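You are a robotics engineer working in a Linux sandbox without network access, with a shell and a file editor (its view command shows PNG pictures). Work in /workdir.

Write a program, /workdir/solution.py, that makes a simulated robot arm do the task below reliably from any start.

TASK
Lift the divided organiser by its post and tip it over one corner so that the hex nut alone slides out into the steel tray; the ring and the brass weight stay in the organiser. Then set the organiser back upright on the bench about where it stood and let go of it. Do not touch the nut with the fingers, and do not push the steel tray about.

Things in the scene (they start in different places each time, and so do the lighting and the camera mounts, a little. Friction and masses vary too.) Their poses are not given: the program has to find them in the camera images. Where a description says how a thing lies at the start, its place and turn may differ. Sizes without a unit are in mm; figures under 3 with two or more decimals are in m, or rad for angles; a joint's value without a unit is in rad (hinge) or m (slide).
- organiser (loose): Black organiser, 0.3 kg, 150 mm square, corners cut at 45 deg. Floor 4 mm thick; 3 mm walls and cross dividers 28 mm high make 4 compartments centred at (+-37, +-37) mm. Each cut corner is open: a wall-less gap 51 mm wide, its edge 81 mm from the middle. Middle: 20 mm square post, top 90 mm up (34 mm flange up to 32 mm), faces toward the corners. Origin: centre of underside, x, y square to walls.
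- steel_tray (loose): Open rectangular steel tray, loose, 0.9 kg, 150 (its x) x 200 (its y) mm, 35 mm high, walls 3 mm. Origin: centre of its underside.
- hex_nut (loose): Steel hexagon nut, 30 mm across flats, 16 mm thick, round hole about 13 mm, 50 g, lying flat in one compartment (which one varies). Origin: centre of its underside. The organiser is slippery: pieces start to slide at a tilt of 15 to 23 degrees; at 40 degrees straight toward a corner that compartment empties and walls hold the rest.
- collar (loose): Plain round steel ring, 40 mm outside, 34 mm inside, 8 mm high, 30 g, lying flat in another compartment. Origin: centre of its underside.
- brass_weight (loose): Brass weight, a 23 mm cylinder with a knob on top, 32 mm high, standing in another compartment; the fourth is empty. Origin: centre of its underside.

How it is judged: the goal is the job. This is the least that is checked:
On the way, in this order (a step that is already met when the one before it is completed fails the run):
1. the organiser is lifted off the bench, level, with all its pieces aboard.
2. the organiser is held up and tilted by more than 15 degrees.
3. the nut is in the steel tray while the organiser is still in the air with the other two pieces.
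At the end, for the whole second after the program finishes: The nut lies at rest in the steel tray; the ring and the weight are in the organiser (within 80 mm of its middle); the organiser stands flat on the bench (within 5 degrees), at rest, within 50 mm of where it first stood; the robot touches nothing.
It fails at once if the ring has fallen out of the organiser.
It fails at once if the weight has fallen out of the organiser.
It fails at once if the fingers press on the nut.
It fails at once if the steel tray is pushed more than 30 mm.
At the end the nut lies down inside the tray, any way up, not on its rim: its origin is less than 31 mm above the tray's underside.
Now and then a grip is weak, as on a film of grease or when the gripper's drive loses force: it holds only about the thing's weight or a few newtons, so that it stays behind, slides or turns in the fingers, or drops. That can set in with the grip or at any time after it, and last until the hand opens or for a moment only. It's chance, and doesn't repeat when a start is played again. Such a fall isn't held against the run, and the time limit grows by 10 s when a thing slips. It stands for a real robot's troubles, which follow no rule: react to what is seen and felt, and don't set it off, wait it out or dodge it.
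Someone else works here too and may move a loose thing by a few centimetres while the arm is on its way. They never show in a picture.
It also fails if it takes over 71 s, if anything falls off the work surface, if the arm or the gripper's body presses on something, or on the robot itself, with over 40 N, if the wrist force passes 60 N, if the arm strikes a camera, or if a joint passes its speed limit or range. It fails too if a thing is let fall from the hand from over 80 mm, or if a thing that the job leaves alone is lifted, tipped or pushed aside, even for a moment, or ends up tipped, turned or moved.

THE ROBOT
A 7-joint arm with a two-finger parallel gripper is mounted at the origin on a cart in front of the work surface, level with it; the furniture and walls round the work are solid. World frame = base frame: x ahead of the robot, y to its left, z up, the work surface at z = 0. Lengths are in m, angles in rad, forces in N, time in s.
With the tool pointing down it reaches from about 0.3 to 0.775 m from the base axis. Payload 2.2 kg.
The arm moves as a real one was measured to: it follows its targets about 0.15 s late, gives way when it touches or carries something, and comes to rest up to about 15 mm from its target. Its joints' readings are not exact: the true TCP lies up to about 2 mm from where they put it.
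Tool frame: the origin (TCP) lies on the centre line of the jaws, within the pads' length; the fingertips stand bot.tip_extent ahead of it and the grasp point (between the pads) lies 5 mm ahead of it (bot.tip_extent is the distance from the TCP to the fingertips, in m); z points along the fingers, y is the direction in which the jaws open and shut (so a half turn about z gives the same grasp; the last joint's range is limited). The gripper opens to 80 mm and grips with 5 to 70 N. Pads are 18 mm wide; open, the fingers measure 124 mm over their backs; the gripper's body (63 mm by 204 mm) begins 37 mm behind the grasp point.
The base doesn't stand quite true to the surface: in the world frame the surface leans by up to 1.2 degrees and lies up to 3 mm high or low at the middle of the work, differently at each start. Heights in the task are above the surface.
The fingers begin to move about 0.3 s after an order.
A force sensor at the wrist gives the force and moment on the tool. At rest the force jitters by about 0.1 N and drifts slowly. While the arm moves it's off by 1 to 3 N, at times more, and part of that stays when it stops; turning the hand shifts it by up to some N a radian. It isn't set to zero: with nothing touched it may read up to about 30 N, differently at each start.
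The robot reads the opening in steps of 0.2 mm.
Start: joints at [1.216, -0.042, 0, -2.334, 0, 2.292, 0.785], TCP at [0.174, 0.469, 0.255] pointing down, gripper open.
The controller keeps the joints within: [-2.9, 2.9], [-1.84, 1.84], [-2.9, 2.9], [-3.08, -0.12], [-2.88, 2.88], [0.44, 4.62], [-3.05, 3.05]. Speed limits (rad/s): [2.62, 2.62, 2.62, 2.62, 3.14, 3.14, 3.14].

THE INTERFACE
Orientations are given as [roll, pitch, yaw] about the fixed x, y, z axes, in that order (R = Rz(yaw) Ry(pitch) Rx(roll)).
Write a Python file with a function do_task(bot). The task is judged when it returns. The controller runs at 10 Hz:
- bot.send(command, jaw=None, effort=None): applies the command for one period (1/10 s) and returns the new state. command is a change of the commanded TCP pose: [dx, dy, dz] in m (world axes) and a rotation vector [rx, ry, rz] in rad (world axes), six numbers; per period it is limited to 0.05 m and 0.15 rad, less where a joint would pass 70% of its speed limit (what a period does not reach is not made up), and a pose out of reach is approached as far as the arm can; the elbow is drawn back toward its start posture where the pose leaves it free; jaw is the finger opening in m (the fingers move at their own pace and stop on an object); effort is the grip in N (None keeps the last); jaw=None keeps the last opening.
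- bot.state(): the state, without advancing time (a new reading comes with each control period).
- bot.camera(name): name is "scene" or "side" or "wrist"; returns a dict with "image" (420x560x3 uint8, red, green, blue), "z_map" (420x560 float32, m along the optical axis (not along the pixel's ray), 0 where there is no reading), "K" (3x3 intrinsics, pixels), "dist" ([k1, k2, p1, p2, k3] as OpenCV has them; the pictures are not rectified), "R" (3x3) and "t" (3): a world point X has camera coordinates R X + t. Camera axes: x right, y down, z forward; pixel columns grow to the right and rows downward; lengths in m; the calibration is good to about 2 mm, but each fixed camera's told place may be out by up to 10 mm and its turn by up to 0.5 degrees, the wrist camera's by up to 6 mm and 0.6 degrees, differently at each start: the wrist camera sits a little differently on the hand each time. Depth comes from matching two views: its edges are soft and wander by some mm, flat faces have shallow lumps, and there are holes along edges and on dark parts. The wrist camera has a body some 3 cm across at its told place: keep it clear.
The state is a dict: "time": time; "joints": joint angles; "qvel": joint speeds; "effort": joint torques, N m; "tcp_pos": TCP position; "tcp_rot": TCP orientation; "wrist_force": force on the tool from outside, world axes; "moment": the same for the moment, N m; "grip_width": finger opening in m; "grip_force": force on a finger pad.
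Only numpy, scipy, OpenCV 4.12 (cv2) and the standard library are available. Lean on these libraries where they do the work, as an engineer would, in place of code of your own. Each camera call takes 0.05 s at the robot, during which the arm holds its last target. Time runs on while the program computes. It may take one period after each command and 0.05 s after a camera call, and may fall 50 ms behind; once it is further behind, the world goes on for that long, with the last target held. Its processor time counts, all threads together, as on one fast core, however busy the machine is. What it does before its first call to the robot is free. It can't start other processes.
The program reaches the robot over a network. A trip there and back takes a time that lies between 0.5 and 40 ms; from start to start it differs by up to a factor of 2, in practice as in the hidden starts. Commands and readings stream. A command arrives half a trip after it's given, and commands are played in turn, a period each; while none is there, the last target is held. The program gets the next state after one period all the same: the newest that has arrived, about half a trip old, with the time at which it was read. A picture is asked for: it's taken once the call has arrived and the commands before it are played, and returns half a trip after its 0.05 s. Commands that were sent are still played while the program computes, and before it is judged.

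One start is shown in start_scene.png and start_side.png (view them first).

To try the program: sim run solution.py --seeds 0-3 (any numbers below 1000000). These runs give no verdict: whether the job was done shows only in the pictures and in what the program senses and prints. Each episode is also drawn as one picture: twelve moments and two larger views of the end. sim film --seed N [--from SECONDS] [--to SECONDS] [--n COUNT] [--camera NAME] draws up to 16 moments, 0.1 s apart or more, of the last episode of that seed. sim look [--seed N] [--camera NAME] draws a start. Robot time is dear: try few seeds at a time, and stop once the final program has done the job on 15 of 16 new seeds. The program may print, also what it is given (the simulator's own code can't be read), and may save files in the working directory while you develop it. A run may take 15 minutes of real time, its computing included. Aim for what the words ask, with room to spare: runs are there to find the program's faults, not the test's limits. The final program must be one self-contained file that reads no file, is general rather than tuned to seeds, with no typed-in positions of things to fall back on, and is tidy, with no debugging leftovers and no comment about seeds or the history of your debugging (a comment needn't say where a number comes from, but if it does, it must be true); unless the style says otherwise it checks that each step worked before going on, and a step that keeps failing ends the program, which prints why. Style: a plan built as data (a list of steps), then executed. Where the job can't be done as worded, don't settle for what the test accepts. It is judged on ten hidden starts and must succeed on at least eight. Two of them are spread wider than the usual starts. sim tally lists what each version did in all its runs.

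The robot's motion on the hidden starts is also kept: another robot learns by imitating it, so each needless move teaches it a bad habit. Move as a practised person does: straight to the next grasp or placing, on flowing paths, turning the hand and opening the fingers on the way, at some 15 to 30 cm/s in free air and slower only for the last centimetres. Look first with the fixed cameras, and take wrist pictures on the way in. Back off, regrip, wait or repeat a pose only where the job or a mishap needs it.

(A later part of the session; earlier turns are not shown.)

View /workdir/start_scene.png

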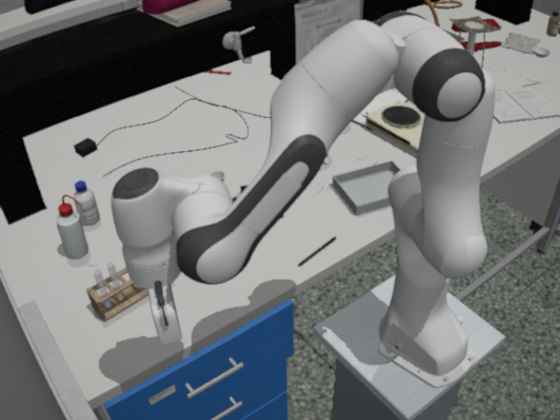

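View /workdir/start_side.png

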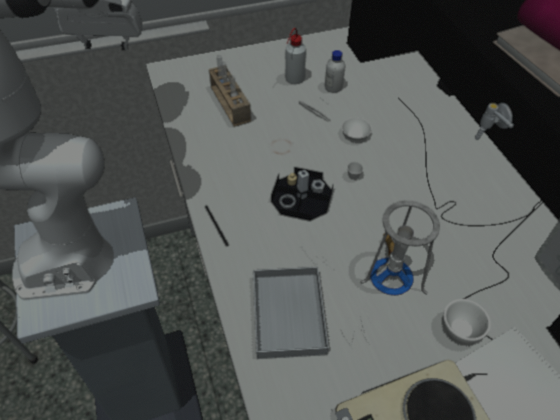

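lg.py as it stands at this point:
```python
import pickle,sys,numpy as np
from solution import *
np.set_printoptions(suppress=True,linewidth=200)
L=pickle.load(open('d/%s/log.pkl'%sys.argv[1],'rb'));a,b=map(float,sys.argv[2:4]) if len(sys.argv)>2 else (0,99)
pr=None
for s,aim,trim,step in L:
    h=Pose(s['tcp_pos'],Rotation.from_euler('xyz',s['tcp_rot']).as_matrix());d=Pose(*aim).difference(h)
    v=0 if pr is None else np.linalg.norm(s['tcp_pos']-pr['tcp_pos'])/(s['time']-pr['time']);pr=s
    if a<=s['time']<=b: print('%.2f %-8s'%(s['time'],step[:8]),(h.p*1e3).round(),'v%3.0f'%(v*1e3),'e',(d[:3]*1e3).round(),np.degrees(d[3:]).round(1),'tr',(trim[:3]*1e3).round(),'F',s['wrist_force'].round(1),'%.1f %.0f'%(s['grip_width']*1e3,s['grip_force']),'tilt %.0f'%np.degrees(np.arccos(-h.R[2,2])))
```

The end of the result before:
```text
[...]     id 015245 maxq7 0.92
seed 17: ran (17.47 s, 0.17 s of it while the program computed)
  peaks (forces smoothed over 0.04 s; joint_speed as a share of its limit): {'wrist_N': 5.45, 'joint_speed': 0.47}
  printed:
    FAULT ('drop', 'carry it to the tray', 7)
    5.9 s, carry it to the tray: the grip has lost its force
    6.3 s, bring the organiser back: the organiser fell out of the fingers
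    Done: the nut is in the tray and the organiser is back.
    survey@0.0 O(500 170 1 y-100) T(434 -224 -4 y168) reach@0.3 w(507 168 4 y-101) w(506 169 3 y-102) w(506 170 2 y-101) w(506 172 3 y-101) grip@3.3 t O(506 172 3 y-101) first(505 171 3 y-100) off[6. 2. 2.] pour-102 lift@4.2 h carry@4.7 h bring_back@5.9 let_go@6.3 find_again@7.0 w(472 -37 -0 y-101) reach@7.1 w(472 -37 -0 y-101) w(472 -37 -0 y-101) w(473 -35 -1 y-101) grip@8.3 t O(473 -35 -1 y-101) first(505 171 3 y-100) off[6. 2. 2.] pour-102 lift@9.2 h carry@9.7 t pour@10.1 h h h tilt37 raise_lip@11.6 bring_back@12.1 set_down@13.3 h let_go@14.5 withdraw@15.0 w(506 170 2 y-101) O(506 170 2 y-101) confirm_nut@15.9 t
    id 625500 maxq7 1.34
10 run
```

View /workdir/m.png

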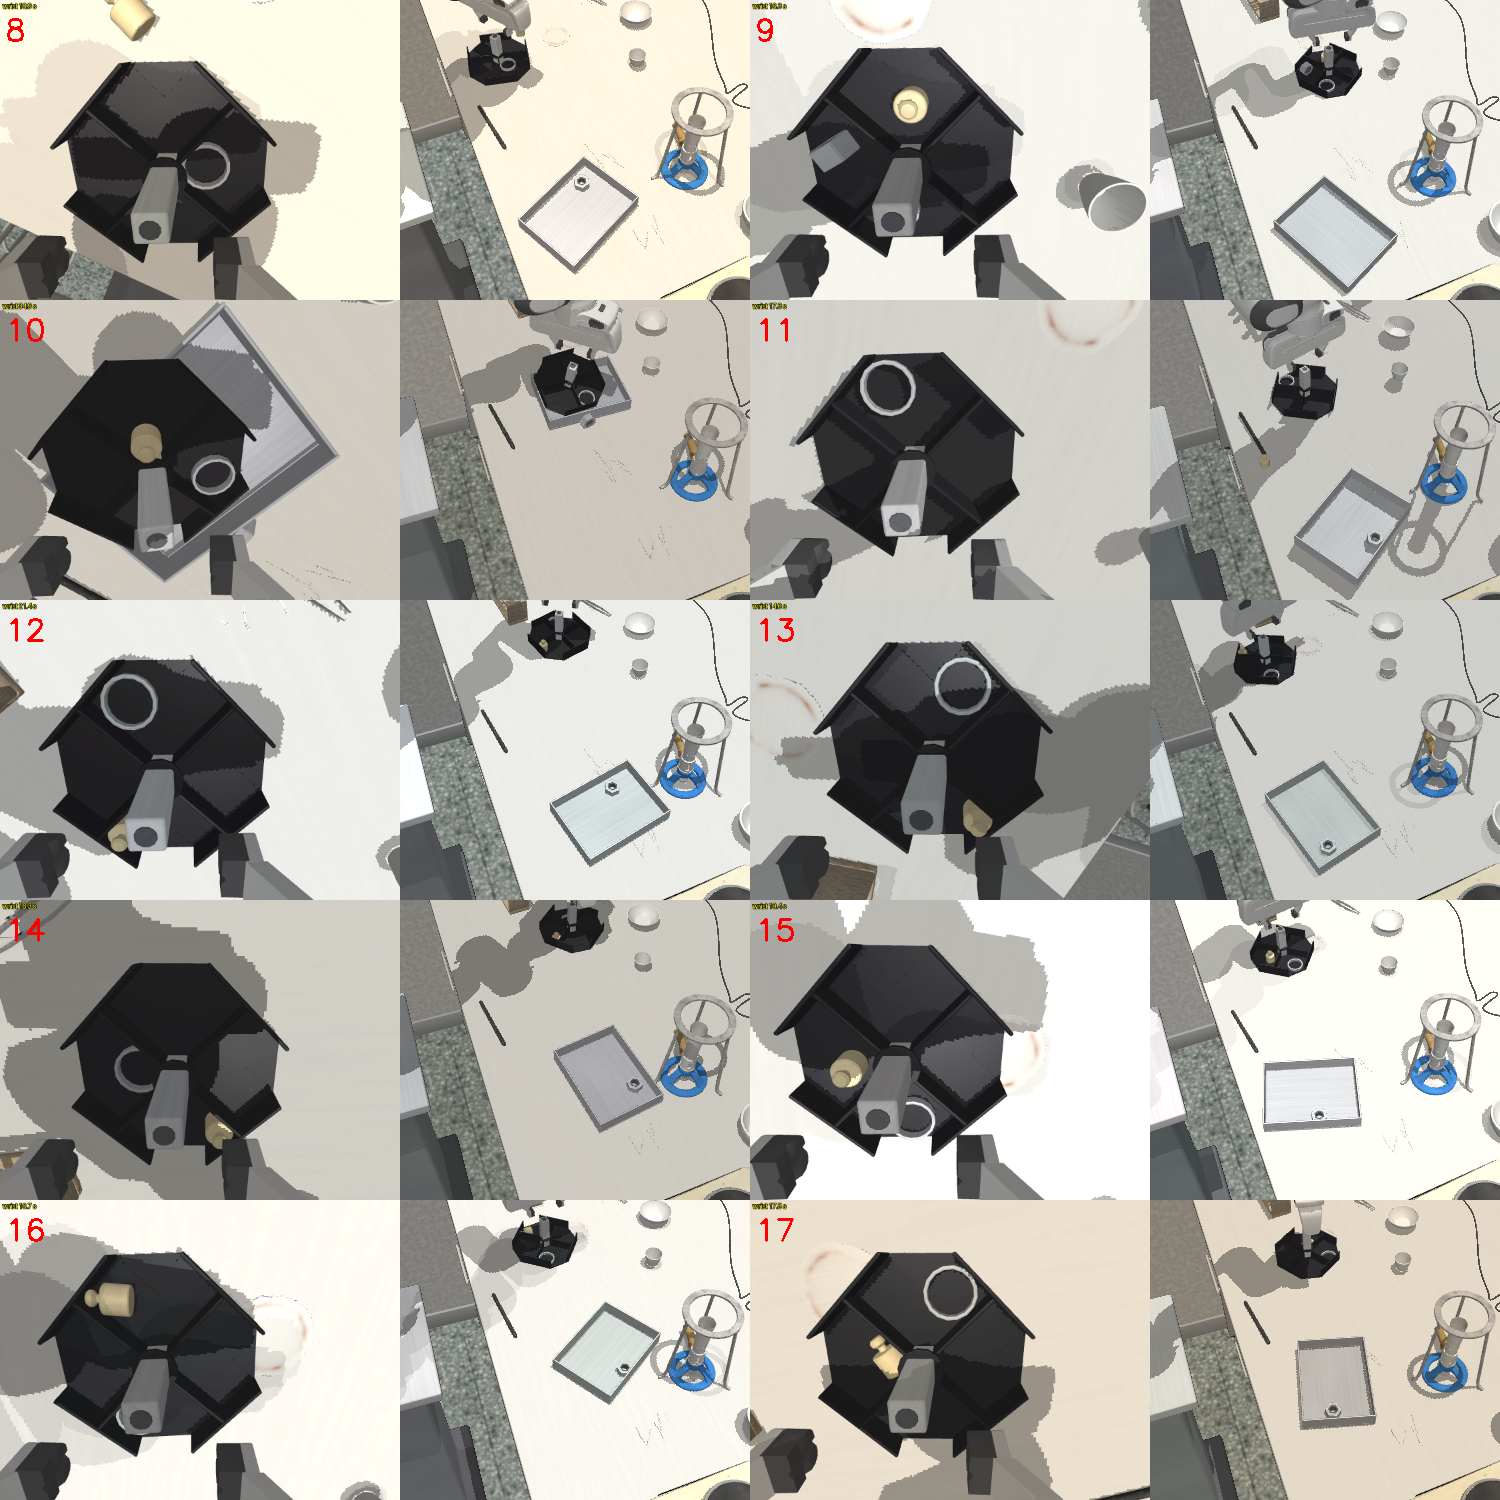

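```bash
cd /workdir; python3 lg.py 562607 3.8 7.6; python3 lg.py 114759 7.3 12.2
```

```text
3.82 grip the [402. 195.  62.] v  2 e [ 1.  1. -1.] [ 0.2  0.  -0.2] tr [3. 2. 1.] F [-0.6  1.5  4.2] 23.4 0 tilt 1
3.92 grip the [403. 195.  62.] v  2 e [ 1.  1. -1.] [ 0.2  0.1 -0.2] tr [3. 1. 2.] F [-1.5  1.4  5.8] 19.7 60 tilt 1
4.02 lift the [403. 195.  62.] v  0 e [ 1.  1. -5.] [ 0.2  0.1 -0.2] tr [ 3.  1. 10.] F [-0.9  1.4  5.1] 19.7 60 tilt 1
4.12 lift the [403. 195.  62.] v 10 e [  1.   1. -12.] [ 0.2  0.  -0.2] tr [ 2.  1. 10.] F [-1.1  0.9 -0.8] 19.7 60 tilt 1
4.22 lift the [405. 196.  67.] v 54 e [  3.   2. -18.] [ 0.4 -0.5  0.1] tr [ 2.  1. 11.] F [-1.7  1.7 -0.8] 19.7 60 tilt 0
4.32 lift the [408. 198.  76.] v 93 e [  6.   4. -24.] [ 0.5 -1.   0.5] tr [ 1.  1. 12.] F [-0.6  1.3 -0.5] 19.7 60 tilt 0
4.42 lift the [411. 200.  89.] v135 e [  9.   6. -22.] [ 0.7 -1.2  0.9] tr [ 1.  0. 12.] F [-0.8  1.6  3.6] 22.9 0 tilt 1
4.52 set it d [413. 201. 106.] v175 e [10.  7.  9.] [ 1.1 -1.2  1.2] tr [ 1.  0. 12.] F [-0.9  1.6  5.1] 23.8 0 tilt 1
4.62 set it d [411. 199. 117.] v110 e [ 9.  5. 26.] [ 1.4 -1.2  1.2] tr [-2. -1. 11.] F [0.2 2.  7.4] 24.0 0 tilt 1
4.78 set it d [399. 192. 107.] v101 e [-3. -1. 18.] [0.1 0.7 0.9] tr [-4. -3.  6.] F [-1.3  1.4  2.9] 13.2 0 tilt 1
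4.88 let go   [397. 191. 102.] v 60 e [-5. -3. 10.] [0.  0.9 1. ] tr [-3. -2.  3.] F [-4.3 -3.7 26.1] 3.6 13 tilt 1
4.98 let go   [399. 190. 102.] v 15 e [-4. -4. 10.] [0.1 0.8 0.8] tr [-3. -2.  3.] F [-2.7 -0.3 15.7] 0.6 6 tilt 1
5.08 let go   [399. 190. 102.] v  0 e [-4. -4. 10.] [0.1 0.8 0.7] tr [-3. -2.  3.] F [-2.7 -0.6 16. ] 0.4 6 tilt 1
5.18 let go   [399. 190. 102.] v  1 e [-4. -4. 10.] [0.1 0.7 0.7] tr [-3. -2.  3.] F [-2.8  0.4 15.8] 5.1 6 tilt 1
5.28 let go   [398. 191. 102.] v 13 e [-4. -2. 10.] [0.2 0.7 0.7] tr [-3. -2.  3.] F [-2.5  1.9 14.4] 14.4 5 tilt 1
5.38 let go   [397. 193. 102.] v 23 e [-5. -0. 10.] [0.2 0.7 0.8] tr [-3. -2.  3.] F [-3.1  2.9 11.7] 24.4 4 tilt 1
5.48 let go   [397. 195. 102.] v 16 e [-6.  1. 10.] [0.2 0.7 0.8] tr [-3. -2.  3.] F [-2.6  3.6 12.9] 34.4 4 tilt 1
5.65 reach fo [397. 195. 102.] v  3 e [-5.  1.  7.] [0.2 0.6 0.9] tr [-3. -2.  3.] F [-2.3  3.6 12.3] 51.0 4 tilt 1
5.82 reach fo [398. 194. 102.] v  5 e [-5.  0.  2.] [0.2 0.6 0.8] tr [-2. -3. -0.] F [-2.2  3.5 11.4] 63.1 4 tilt 1
5.92 reach fo [398. 194. 102.] v  6 e [-8.  1. -4.] [ 0.4  0.4 -0. ] tr [-1. -3. -2.] F [-2.5  2.7  9.8] 63.9 3 tilt 1
6.02 reach fo [400. 193. 103.] v 22 e [-11.   1.  -6.] [ 0.5  0.1 -0.8] tr [ 1. -3. -3.] F [-1.1  1.5  4.3] 64.1 0 tilt 1
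6.12 reach fo [405. 190. 105.] v 58 e [-10.   0.  -1.] [ 0.6 -0.4 -1.5] tr [ 1. -3. -3.] F [-0.9  0.9  4.3] 64.1 0 tilt 0
6.22 reach fo [410. 188. 107.] v 64 e [-9. -1. 10.] [ 0.8 -1.  -2.2] tr [ 2. -2. -3.] F [-1.4  1.5  4.9] 64.1 0 tilt 1
6.32 reach fo [414. 186. 105.] v 48 e [-5. -2. 22.] [ 0.5 -1.  -2. ] tr [ 3. -2. -3.] F [0.1 2.2 4.9] 64.1 0 tilt 1
6.42 reach fo [415. 184.  96.] v 89 e [-4. -4. 23.] [-0.1 -0.3 -1.9] tr [ 3. -1. -4.] F [-0.4  0.8  5.2] 64.1 0 tilt 1
6.52 reach fo [414. 184.  83.] v131 e [-5. -4. 17.] [-0.7  0.4 -1.8] tr [ 3. -1. -4.] F [-0.6  0.8  4.7] 64.1 0 tilt 2
6.62 reach fo [414. 184.  70.] v127 e [-4. -4.  7.] [-0.9  0.7 -1.6] tr [ 3. -1. -4.] F [-0.3  3.1  4.2] 64.1 0 tilt 3
6.78 reach fo [416. 185.  58.] v 73 e [-4. -1. -5.] [-1.1  0.8 -1.8] tr [ 4. -1. -4.] F [-1.1  1.6  3.9] 64.1 0 tilt 3
6.88 reach fo [418. 185.  57.] v 20 e [-3.  0. -5.] [-1.1  0.7 -1.9] tr [ 4.  0. -2.] F [-1.1  1.5  4.1] 64.1 0 tilt 3
6.98 reach fo [421. 185.  59.] v 29 e [-2.  1. -4.] [-0.9  0.5 -1.8] tr [ 5.  1. -1.] F [-0.9  1.4  4.2] 64.1 0 tilt 2
7.08 reach fo [424. 184.  60.] v 31 e [-0.  2. -4.] [-0.7  0.4 -1.5] tr [5. 1. 1.] F [-0.6  1.6  3.9] 64.1 0 tilt 2
7.25 grip the [427. 182.  60.] v 22 e [ 3. -0. -3.] [-0.3  0.1 -0.3] tr [4. 1. 2.] F [-0.8  0.8  3.8] 64.1 0 tilt 2
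7.35 grip the [427. 181.  60.] v  6 e [ 3. -1. -3.] [-0.2  0.1  0.1] tr [3. 1. 2.] F [-0.9  1.   3.9] 64.1 0 tilt 1
7.52 grip the [427. 183.  61.] v 12 e [ 3.  1. -2.] [-0.   0.1  0.4] tr [2. 2. 3.] F [-0.6  1.4  4.6] 61.8 0 tilt 1
7.38 tip the  [ 405. -246.  134.] v 48 e [-4.  4. -5.] [-3.8 -2.5 -0.7] tr [ 6. -0.  1.] F [-3.9  2.3 -8.1] 19.7 60 tilt 23
7.54 raise th [ 411. -251.  136.] v 47 e [ 1. -1. -4.] [-1.1 -0.4 -0.2] tr [ 6. -0.  1.] F [-3.7  1.4 -6.8] 19.7 60 tilt 27
7.64 raise th [ 412. -253.  135.] v 28 e [ 4. -4. -4.] [ 0.9  1.2 -0.1] tr [5. 1. 2.] F [-3.6  1.6 -6.7] 19.7 60 tilt 29
7.74 raise th [ 413. -253.  134.] v 16 e [ 8. -7. -2.] [3.7 3.4 0. ] tr [4. 2. 3.] F [-4.3  2.2 -6.9] 19.7 60 tilt 29
7.84 raise th [ 414. -250.  133.] v 26 e [ 13. -10.   1.] [7.6 6.5 0.2] tr [2. 3. 5.] F [-3.3  2.1 -2.8] 22.9 0 tilt 29
7.94 bring th [ 413. -247.  131.] v 46 e [ 16. -17.   2.] [ 9.5  7.9 -0.7] tr [1. 3. 5.] F [-4.   2.1 -3.2] 23.8 0 tilt 27
8.04 bring th [ 409. -240.  129.] v 80 e [ 12. -25.   4.] [ 9.7  7.9 -2.4] tr [0. 4. 6.] F [-4.9  0.4  0.3] 24.0 2 tilt 23
8.14 bring th [ 404. -228.  129.] v131 e [  4. -33.   6.] [ 8.7  7.1 -4.5] tr [-0.  4.  6.] F [-5.5  1.7  0.8] 19.3 2 tilt 18
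8.24 bring th [ 402. -207.  127.] v205 e [ -3. -38.   5.] [ 7.4  6.2 -6.7] tr [-1.  5.  6.] F [-5.7  0.4 -2.2] 10.0 0 tilt 14
8.34 let go   [ 404. -183.  123.] v252 e [2. 4. 0.] [2.8 1.1 0.1] tr [-1.  5.  5.] F [-5.1  2.1 -1.8] 1.7 1 tilt 10
8.44 let go   [ 405. -164.  123.] v181 e [ 3. 22. -0.] [ 1.6 -0.2  2. ] tr [-1.  5.  5.] F [-4.6  7.2 -4. ] 0.4 0 tilt 8
8.54 let go   [ 403. -171.  125.] v 76 e [ 1. 15.  2.] [ 1.4 -0.5  1.2] tr [-1.  5.  5.] F [-3.8  1.5 -3.3] 0.4 0 tilt 7
8.64 let go   [ 400. -181.  126.] v102 e [-2.  6.  3.] [ 1.2 -0.6  0.1] tr [-1.  5.  5.] F [-4.2  1.2 -2.5] 5.1 0 tilt 7
8.74 let go   [ 399. -183.  126.] v 25 e [-3.  3.  3.] [ 1.2 -0.6 -0.1] tr [-1.  5.  5.] F [-4.7  2.1 -2.9] 14.6 0 tilt 7
8.84 let go   [ 400. -182.  126.] v 14 e [-2.  5.  3.] [ 1.2 -0.6  0. ] tr [-1.  5.  5.] F [-4.5  2.2 -2.5] 24.4 0 tilt 7
8.94 let go   [ 400. -181.  126.] v 13 e [-2.  6.  3.] [ 1.2 -0.6  0.2] tr [-1.  5.  5.] F [-4.2  2.2 -2.9] 34.4 0 tilt 7
9.11 reach fo [ 401. -180.  126.] v  2 e [-1.  5. -0.] [ 1.2 -0.6  0.3] tr [-1.  5.  5.] F [-4.3  2.  -3. ] 51.0 0 tilt 7
9.28 reach fo [ 401. -181.  127.] v  4 e [-0.  4. -6.] [ 1.2 -0.7  0.4] tr [-0.  3.  5.] F [-4.2  2.  -2.9] 63.1 0 tilt 7
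9.38 reach fo [ 402. -181.  129.] v 22 e [  3.  -1. -11.] [ 2.  -0.1  0.7] tr [-0.  2.  5.] F [-4.6  2.7 -3.8] 63.9 0 tilt 7
9.47 reach fo [ 403. -182.  134.] v 51 e [  7.  -9. -11.] [3.4 1.1 1.2] tr [-0.  1.  5.] F [-3.8  1.9 -4.2] 64.1 0 tilt 6
9.57 reach fo [ 403. -180.  140.] v 64 e [ 11. -15.  -7.] [5.5 3.3 1.5] tr [-1.  1.  5.] F [-3.8  1.  -3. ] 64.1 0 tilt 5
9.68 reach fo [ 401. -174.  144.] v 79 e [ 11. -17.   3.] [6.6 5.2 1.4] tr [-1.  1.  5.] F [-2.7  2.  -2.6] 64.1 0 tilt 3
9.78 reach fo [ 396. -166.  145.] v 95 e [  8. -14.  12.] [5.6 5.4 1.2] tr [-2.  2.  5.] F [-4.3  2.1 -2.2] 64.1 0 tilt 2
9.88 reach fo [ 389. -157.  140.] v124 e [ 2. -7. 17.] [3.7 4.5 1. ] tr [-2.  2.  5.] F [-4.6  2.9 -1.7] 64.1 0 tilt 5
9.97 reach fo [ 384. -149.  133.] v119 e [-4.  2. 23.] [1.8 3.1 0.9] tr [-2.  2.  5.] F [-4.1  4.1 -2.6] 64.1 0 tilt 9
10.07 reach fo [ 381. -146.  126.] v 84 e [-8.  5. 28.] [0.7 2.1 0.7] tr [-2.  2.  4.] F [-4.7  3.5 -1.8] 64.1 0 tilt 11
10.18 reach fo [ 379. -146.  117.] v 91 e [-10.   6.  29.] [0.1 1.4 0.6] tr [-2.  2.  4.] F [-4.3  3.2 -1.7] 64.1 0 tilt 13
10.28 reach fo [ 378. -147.  105.] v116 e [-11.   5.  24.] [-0.2  0.9  0.3] tr [-1.  1.  3.] F [-3.8  2.5 -2.6] 64.1 0 tilt 14
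10.38 reach fo [ 378. -149.   94.] v110 e [-11.   3.  16.] [-0.3  0.5  0.1] tr [-1.  1.  3.] F [-5.2  3.3 -3.7] 64.1 0 tilt 14
10.47 reach fo [ 380. -151.   86.] v 87 e [-9.  1.  8.] [-0.4  0.2 -0.1] tr [1. 1. 2.] F [-4.4  3.5 -3.4] 64.1 0 tilt 14
10.57 reach fo [ 383. -151.   81.] v 57 e [-6.  1.  3.] [-0.5  0.1 -0.2] tr [3. 1. 1.] F [-4.4  2.8 -3.8] 64.1 0 tilt 15
10.74 grip the [ 388. -152.   80.] v 31 e [-2. -0.  2.] [-0.7  0.1  0.1] tr [ 5.  1. -0.] F [-3.9  2.9 -3.3] 64.1 0 tilt 15
10.84 grip the [ 389. -152.   80.] v 13 e [-1. -1.  2.] [-0.7  0.1  0.1] tr [ 5.  0. -1.] F [-4.4  3.  -3.2] 64.1 0 tilt 15
11.01 grip the [ 390. -152.   80.] v  6 e [ 0. -1.  2.] [-0.5  0.   0.2] tr [ 5.  1. -1.] F [-4.6  2.7 -3. ] 61.8 0 tilt 15
11.11 grip the [ 390. -152.   79.] v  6 e [ 0. -1.  1.] [-0.4  0.1  0.2] tr [ 5.  1. -2.] F [-4.7  2.9 -3.1] 53.1 0 tilt 15
11.21 grip the [ 390. -151.   79.] v  7 e [ 0. -1.  1.] [-0.3 -0.   0.2] tr [ 5.  1. -2.] F [-4.5  2.7 -2.9] 43.3 0 tilt 15
11.31 grip the [ 390. -151.   78.] v  7 e [ 0. -0.  0.] [-0.2 -0.1  0.3] tr [ 5.  1. -2.] F [-4.2  2.7 -3. ] 33.3 0 tilt 15
11.41 grip the [ 390. -151.   77.] v  6 e [ 0. -0. -0.] [-0.1 -0.1  0.3] tr [ 5.  1. -2.] F [-4.5  2.8 -2.9] 23.4 0 tilt 14
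11.51 grip the [ 390. -151.   77.] v  2 e [ 0. -0. -0.] [-0.1 -0.1  0.2] tr [ 5.  1. -2.] F [-5.  3. -2.] 19.7 60 tilt 14
11.61 lift the [ 390. -151.   77.] v  3 e [ 0.  1. -3.] [-0.8 -0.6 -0. ] tr [5. 1. 6.] F [-5.5  3.2 -2.3] 19.7 60 tilt 14
11.71 lift the [ 393. -151.   78.] v 31 e [ 2.  2. -8.] [-1.7 -1.6 -1. ] tr [5. 1. 6.] F [-4.9  2.8 -6.3] 19.7 60 tilt 14
11.81 lift the [ 401. -151.   81.] v 77 e [  8.   5. -13.] [-2.5 -3.1 -1.4] tr [4. 1. 7.] F [-3.4  3.4 -5.3] 19.7 60 tilt 13
11.91 lift the [ 406. -153.   85.] v 69 e [ 11.   6. -19.] [-3.8 -4.3 -1.6] tr [2. 1. 7.] F [-5.   3.3 -6.3] 19.7 60 tilt 11
12.01 lift the [ 406. -158.   92.] v 86 e [ 10.   3. -20.] [-4.1 -4.3 -1.6] tr [1. 1. 8.] F [-3.6  3.4 -6.3] 19.7 60 tilt 9
12.18 bring th [ 402. -166.  109.] v114 e [ 2. -9. -9.] [-2.5 -2.8 -2.5] tr [0. 1. 8.] F [-4.7  2.  -5.2] 19.7 60 tilt 5
```

```bash
cd /workdir; python3 lg.py 792304 6.9 9.4; cat > t13.py <<'E'
import glob,pickle,numpy as np
D=[];Pp=[]
for f in sorted(glob.glob('d/*/log.pkl')):
    if f.split('/')[1] in('792304','114759','562607','101013','719852','015245','625500'):continue
    L=pickle.load(open(f,'rb'));F=np.array([l[0]['wrist_force'] for l in L]);t=[l[0]['time'] for l in L]
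    for i in range(9,len(L)):
        if L[i][3].split()[0] in('carry','tip','raise','bring') and L[i-6][0]['grip_force']>10:
            (Pp if t[i]-t[i-1]>.11 else D).append(np.linalg.norm(F[i]-np.median(F[i-7:i+1],0)))
print(len(D),np.percentile(D,[50,90,97,99,100]),np.percentile(Pp,[50,90,100]))
E
python3 t13.py; python3 lg.py 229651 4.2 6.2
```

```text
6.95 tip the  [ 433. -283.  127.] v 79 e [-5. 11.  3.] [ 3.8 -2.5  3.6] tr [-0.  1.  9.] F [2.5 9.3 1. ] 19.7 60 tilt 1
7.12 tip the  [ 435. -292.  128.] v 56 e [-6. -2.  2.] [ 4.8 -2.7  0.1] tr [-0.  1.  8.] F [2.7 8.2 0.8] 19.7 60 tilt 4
7.22 tip the  [ 436. -291.  129.] v 20 e [-6. -6.  1.] [ 6.1 -3.1 -0.4] tr [1. 1. 7.] F [1.9 7.8 4.2] 21.7 0 tilt 6
7.32 raise th [ 440. -288.  131.] v 61 e [-1.  1.  4.] [ 1.4 -1.1 -0.6] tr [2. 1. 6.] F [2.6 7.1 4.2] 23.8 1 tilt 9
7.42 bring th [ 445. -281.  132.] v 80 e [3. 1. 5.] [-0.4 -0.6 -2. ] tr [2. 0. 5.] F [ 3.8 10.8  5.4] 24.0 0 tilt 10
7.52 bring th [ 445. -281.  132.] v  4 e [  0. -10.   6.] [-1.7 -0.3 -4.4] tr [ 1. -1.  3.] F [2.1 8.4 5.6] 24.0 0 tilt 11
7.62 bring th [ 446. -279.  132.] v 18 e [ -2. -26.   6.] [-3.6  0.2 -7.8] tr [ 0. -2.  2.] F [-0.2  5.7 16.4] 19.7 53 tilt 11
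7.72 bring th [ 450. -273.  132.] v 79 e [ -3. -42.   8.] [ -6.2   0.9 -10.6] tr [ 0. -2.  2.] F [ 0.5  3.8 15.3] 19.3 58 tilt 10
7.82 bring th [ 457. -258.  132.] v158 e [ -0. -50.  10.] [ -7.1   1.1 -11.6] tr [ 0. -1.  2.] F [ 1.2  3.6 19.5] 19.3 57 tilt 9
7.92 bring th [ 464. -237.  133.] v226 e [  2. -52.  11.] [ -6.3   0.6 -11.6] tr [-0. -0.  2.] F [ 2.6  1.9 16.7] 19.1 57 tilt 6
8.02 bring th [ 469. -211.  131.] v267 e [  1. -49.   9.] [ -4.7   0.4 -11.2] tr [-1.  1.  1.] F [ 1.5  4.6 12.1] 19.1 59 tilt 4
8.12 bring th [ 471. -184.  126.] v268 e [ -1. -46.   5.] [ -3.1   0.6 -10.8] tr [-1.  1.  1.] F [ 1.2  6.9 12. ] 19.1 61 tilt 2
8.22 bring th [ 475. -159.  123.] v255 e [ -3. -45.   1.] [ -2.1   0.8 -10.5] tr [-1.  2.  0.] F [-1.9  5.5 11.4] 19.1 62 tilt 1
8.32 bring th [ 479. -134.  122.] v254 e [ -4. -44.  -0.] [ -1.6   0.9 -10.5] tr [-2.  2.  0.] F [ 1.   5.4 12. ] 19.1 63 tilt 1
8.42 bring th [ 484. -109.  122.] v256 e [ -4. -43.   0.] [ -1.1   0.8 -10.5] tr [-2.  3.  0.] F [0.  5.9 9.3] 19.1 62 tilt 1
8.52 bring th [489. -83. 123.] v265 e [ -5. -41.   0.] [ -0.8   0.7 -10.4] tr [-2.  3.  0.] F [2.5 5.5 9. ] 19.1 62 tilt 1
8.62 bring th [493. -57. 123.] v260 e [ -6. -39.   0.] [ -0.5   0.6 -10.4] tr [-2.  3.  0.] F [ 1.   6.2 11.1] 19.1 62 tilt 1
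8.72 bring th [496. -33. 124.] v250 e [ -8. -38.   1.] [ -0.2   0.5 -10.4] tr [-2.  3.  0.] F [0.8 6.3 8.8] 19.1 62 tilt 1
8.82 set it d [499.  -8. 125.] v244 e [-10. -31.   6.] [ 0.1  0.3 -9.1] tr [-2.  3.  0.] F [1.8 6.7 5.5] 19.1 62 tilt 2
8.92 set it d [501.  15. 126.] v231 e [-10. -20.  14.] [ 0.3  0.1 -7. ] tr [-2.  3. -0.] F [0.1 8.6 6.5] 19.1 61 tilt 2
9.09 set it d [505.  38. 124.] v134 e [-7. -3. 20.] [-0.7  0.1 -3. ] tr [-2.  3. -0.] F [ 0.6  8.1 14.9] 19.1 62 tilt 2
9.19 set it d [506.  39. 121.] v 34 e [-6. -0. 25.] [-2.6  0.5 -1.7] tr [-2.  3. -1.] F [ 0.3  9.7 15.7] 19.1 63 tilt 2
9.29 set it d [507.  42. 117.] v 52 e [-5.  3. 25.] [-4.1  0.8 -0.5] tr [-1.  2. -2.] F [-5.4  7.7 36. ] 19.1 64 tilt 2
9.39 let go   [508.  41. 117.] v 10 e [-5.  3. 21.] [-1.1  0.5  0.2] tr [-0.  2. -5.] F [-5.1 10.6 32.2] 19.1 64 tilt 4
472 [1.18555205 2.24842102 3.00508425 3.55732786 7.68154333] [1.83000267 4.45860623 4.90704493]
4.28 reach fo [594. 230.  81.] v102 e [-5. -1. 15.] [-1.6  1.9 -1.4] tr [ 3.  3. -1.] F [ 2.6  2.6 -1.4] 64.1 0 tilt 3
4.38 reach fo [594. 230.  71.] v102 e [-5. -1.  8.] [-1.5  1.8 -1.8] tr [ 3.  3. -1.] F [ 2.6  4.2 -2.7] 64.1 0 tilt 3
4.48 reach fo [595. 230.  63.] v 77 e [-4. -1.  1.] [-1.3  1.7 -2.3] tr [ 4.  3. -1.] F [ 2.8  2.8 -1.7] 64.1 0 tilt 3
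4.58 reach fo [597. 230.  60.] v 36 e [-3. -1. -3.] [-0.9  1.5 -2.5] tr [ 4.  4. -0.] F [ 3.2  2.9 -1.8] 64.1 0 tilt 2
4.68 reach fo [598. 232.  60.] v 22 e [-1.  1. -2.] [-0.5  1.3 -2.6] tr [5. 4. 1.] F [ 2.9  2.4 -1.6] 64.1 0 tilt 2
4.78 reach fo [600. 233.  61.] v 24 e [ 1.  2. -2.] [-0.   1.  -2.7] tr [5. 4. 1.] F [ 3.   3.1 -1.1] 64.1 0 tilt 1
4.88 reach fo [602. 234.  61.] v 15 e [ 3.  3. -2.] [ 0.2  0.6 -2.5] tr [5. 3. 2.] F [ 3.1  3.1 -1.6] 64.1 0 tilt 1
4.98 reach fo [603. 234.  61.] v 13 e [ 4.  3. -2.] [ 0.3  0.3 -2.1] tr [4. 2. 2.] F [ 2.8  2.6 -1.5] 64.1 0 tilt 1
5.15 grip the [604. 234.  61.] v  8 e [ 5.  2. -2.] [ 0.3 -0.1 -1.4] tr [3. 1. 3.] F [ 3.4  2.8 -1.4] 64.1 0 tilt 1
5.25 grip the [605. 233.  60.] v  3 e [ 5.  1. -2.] [ 0.2 -0.2 -1. ] tr [2. 1. 3.] F [ 3.5  2.9 -1.5] 64.1 0 tilt 1
5.42 grip the [604. 234.  60.] v  5 e [ 5.  1. -2.] [ 0.1 -0.2 -0.4] tr [-0.  0.  4.] F [ 2.9  2.5 -1.8] 61.2 0 tilt 1
5.53 grip the [603. 234.  61.] v  8 e [ 4.  1. -2.] [ 0.  -0.2 -0.1] tr [-1. -0.  4.] F [ 3.5  2.5 -1.5] 52.4 0 tilt 1
5.62 grip the [602. 234.  61.] v 13 e [ 3.  1. -1.] [-0.  -0.1  0.2] tr [-3. -1.  5.] F [ 3.5  2.7 -2.2] 42.5 0 tilt 1
5.72 grip the [601. 234.  62.] v 15 e [ 1.  1. -1.] [-0.  -0.   0.4] tr [-3. -1.  5.] F [ 3.5  2.9 -1.6] 32.5 0 tilt 1
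5.83 grip the [599. 233.  63.] v 15 e [0. 0. 0.] [-0.   0.   0.5] tr [-4. -2.  6.] F [ 2.9  2.1 -1.6] 22.5 0 tilt 1
5.92 grip the [599. 232.  63.] v 10 e [-0. -1.  0.] [0.  0.  0.6] tr [-4. -2.  6.] F [ 3.7  3.1 -2. ] 19.7 60 tilt 1
6.03 lift the [599. 232.  63.] v  2 e [-1. -1. -4.] [0.  0.1 0.8] tr [-4. -2. 14.] F [ 3.8  3.  -2. ] 19.7 60 tilt 1
6.12 lift the [599. 232.  64.] v 11 e [ -0.  -1. -10.] [-0.   0.1  0.9] tr [-4. -1. 14.] F [ 2.8  2.7 -6.9] 19.7 60 tilt 1
```

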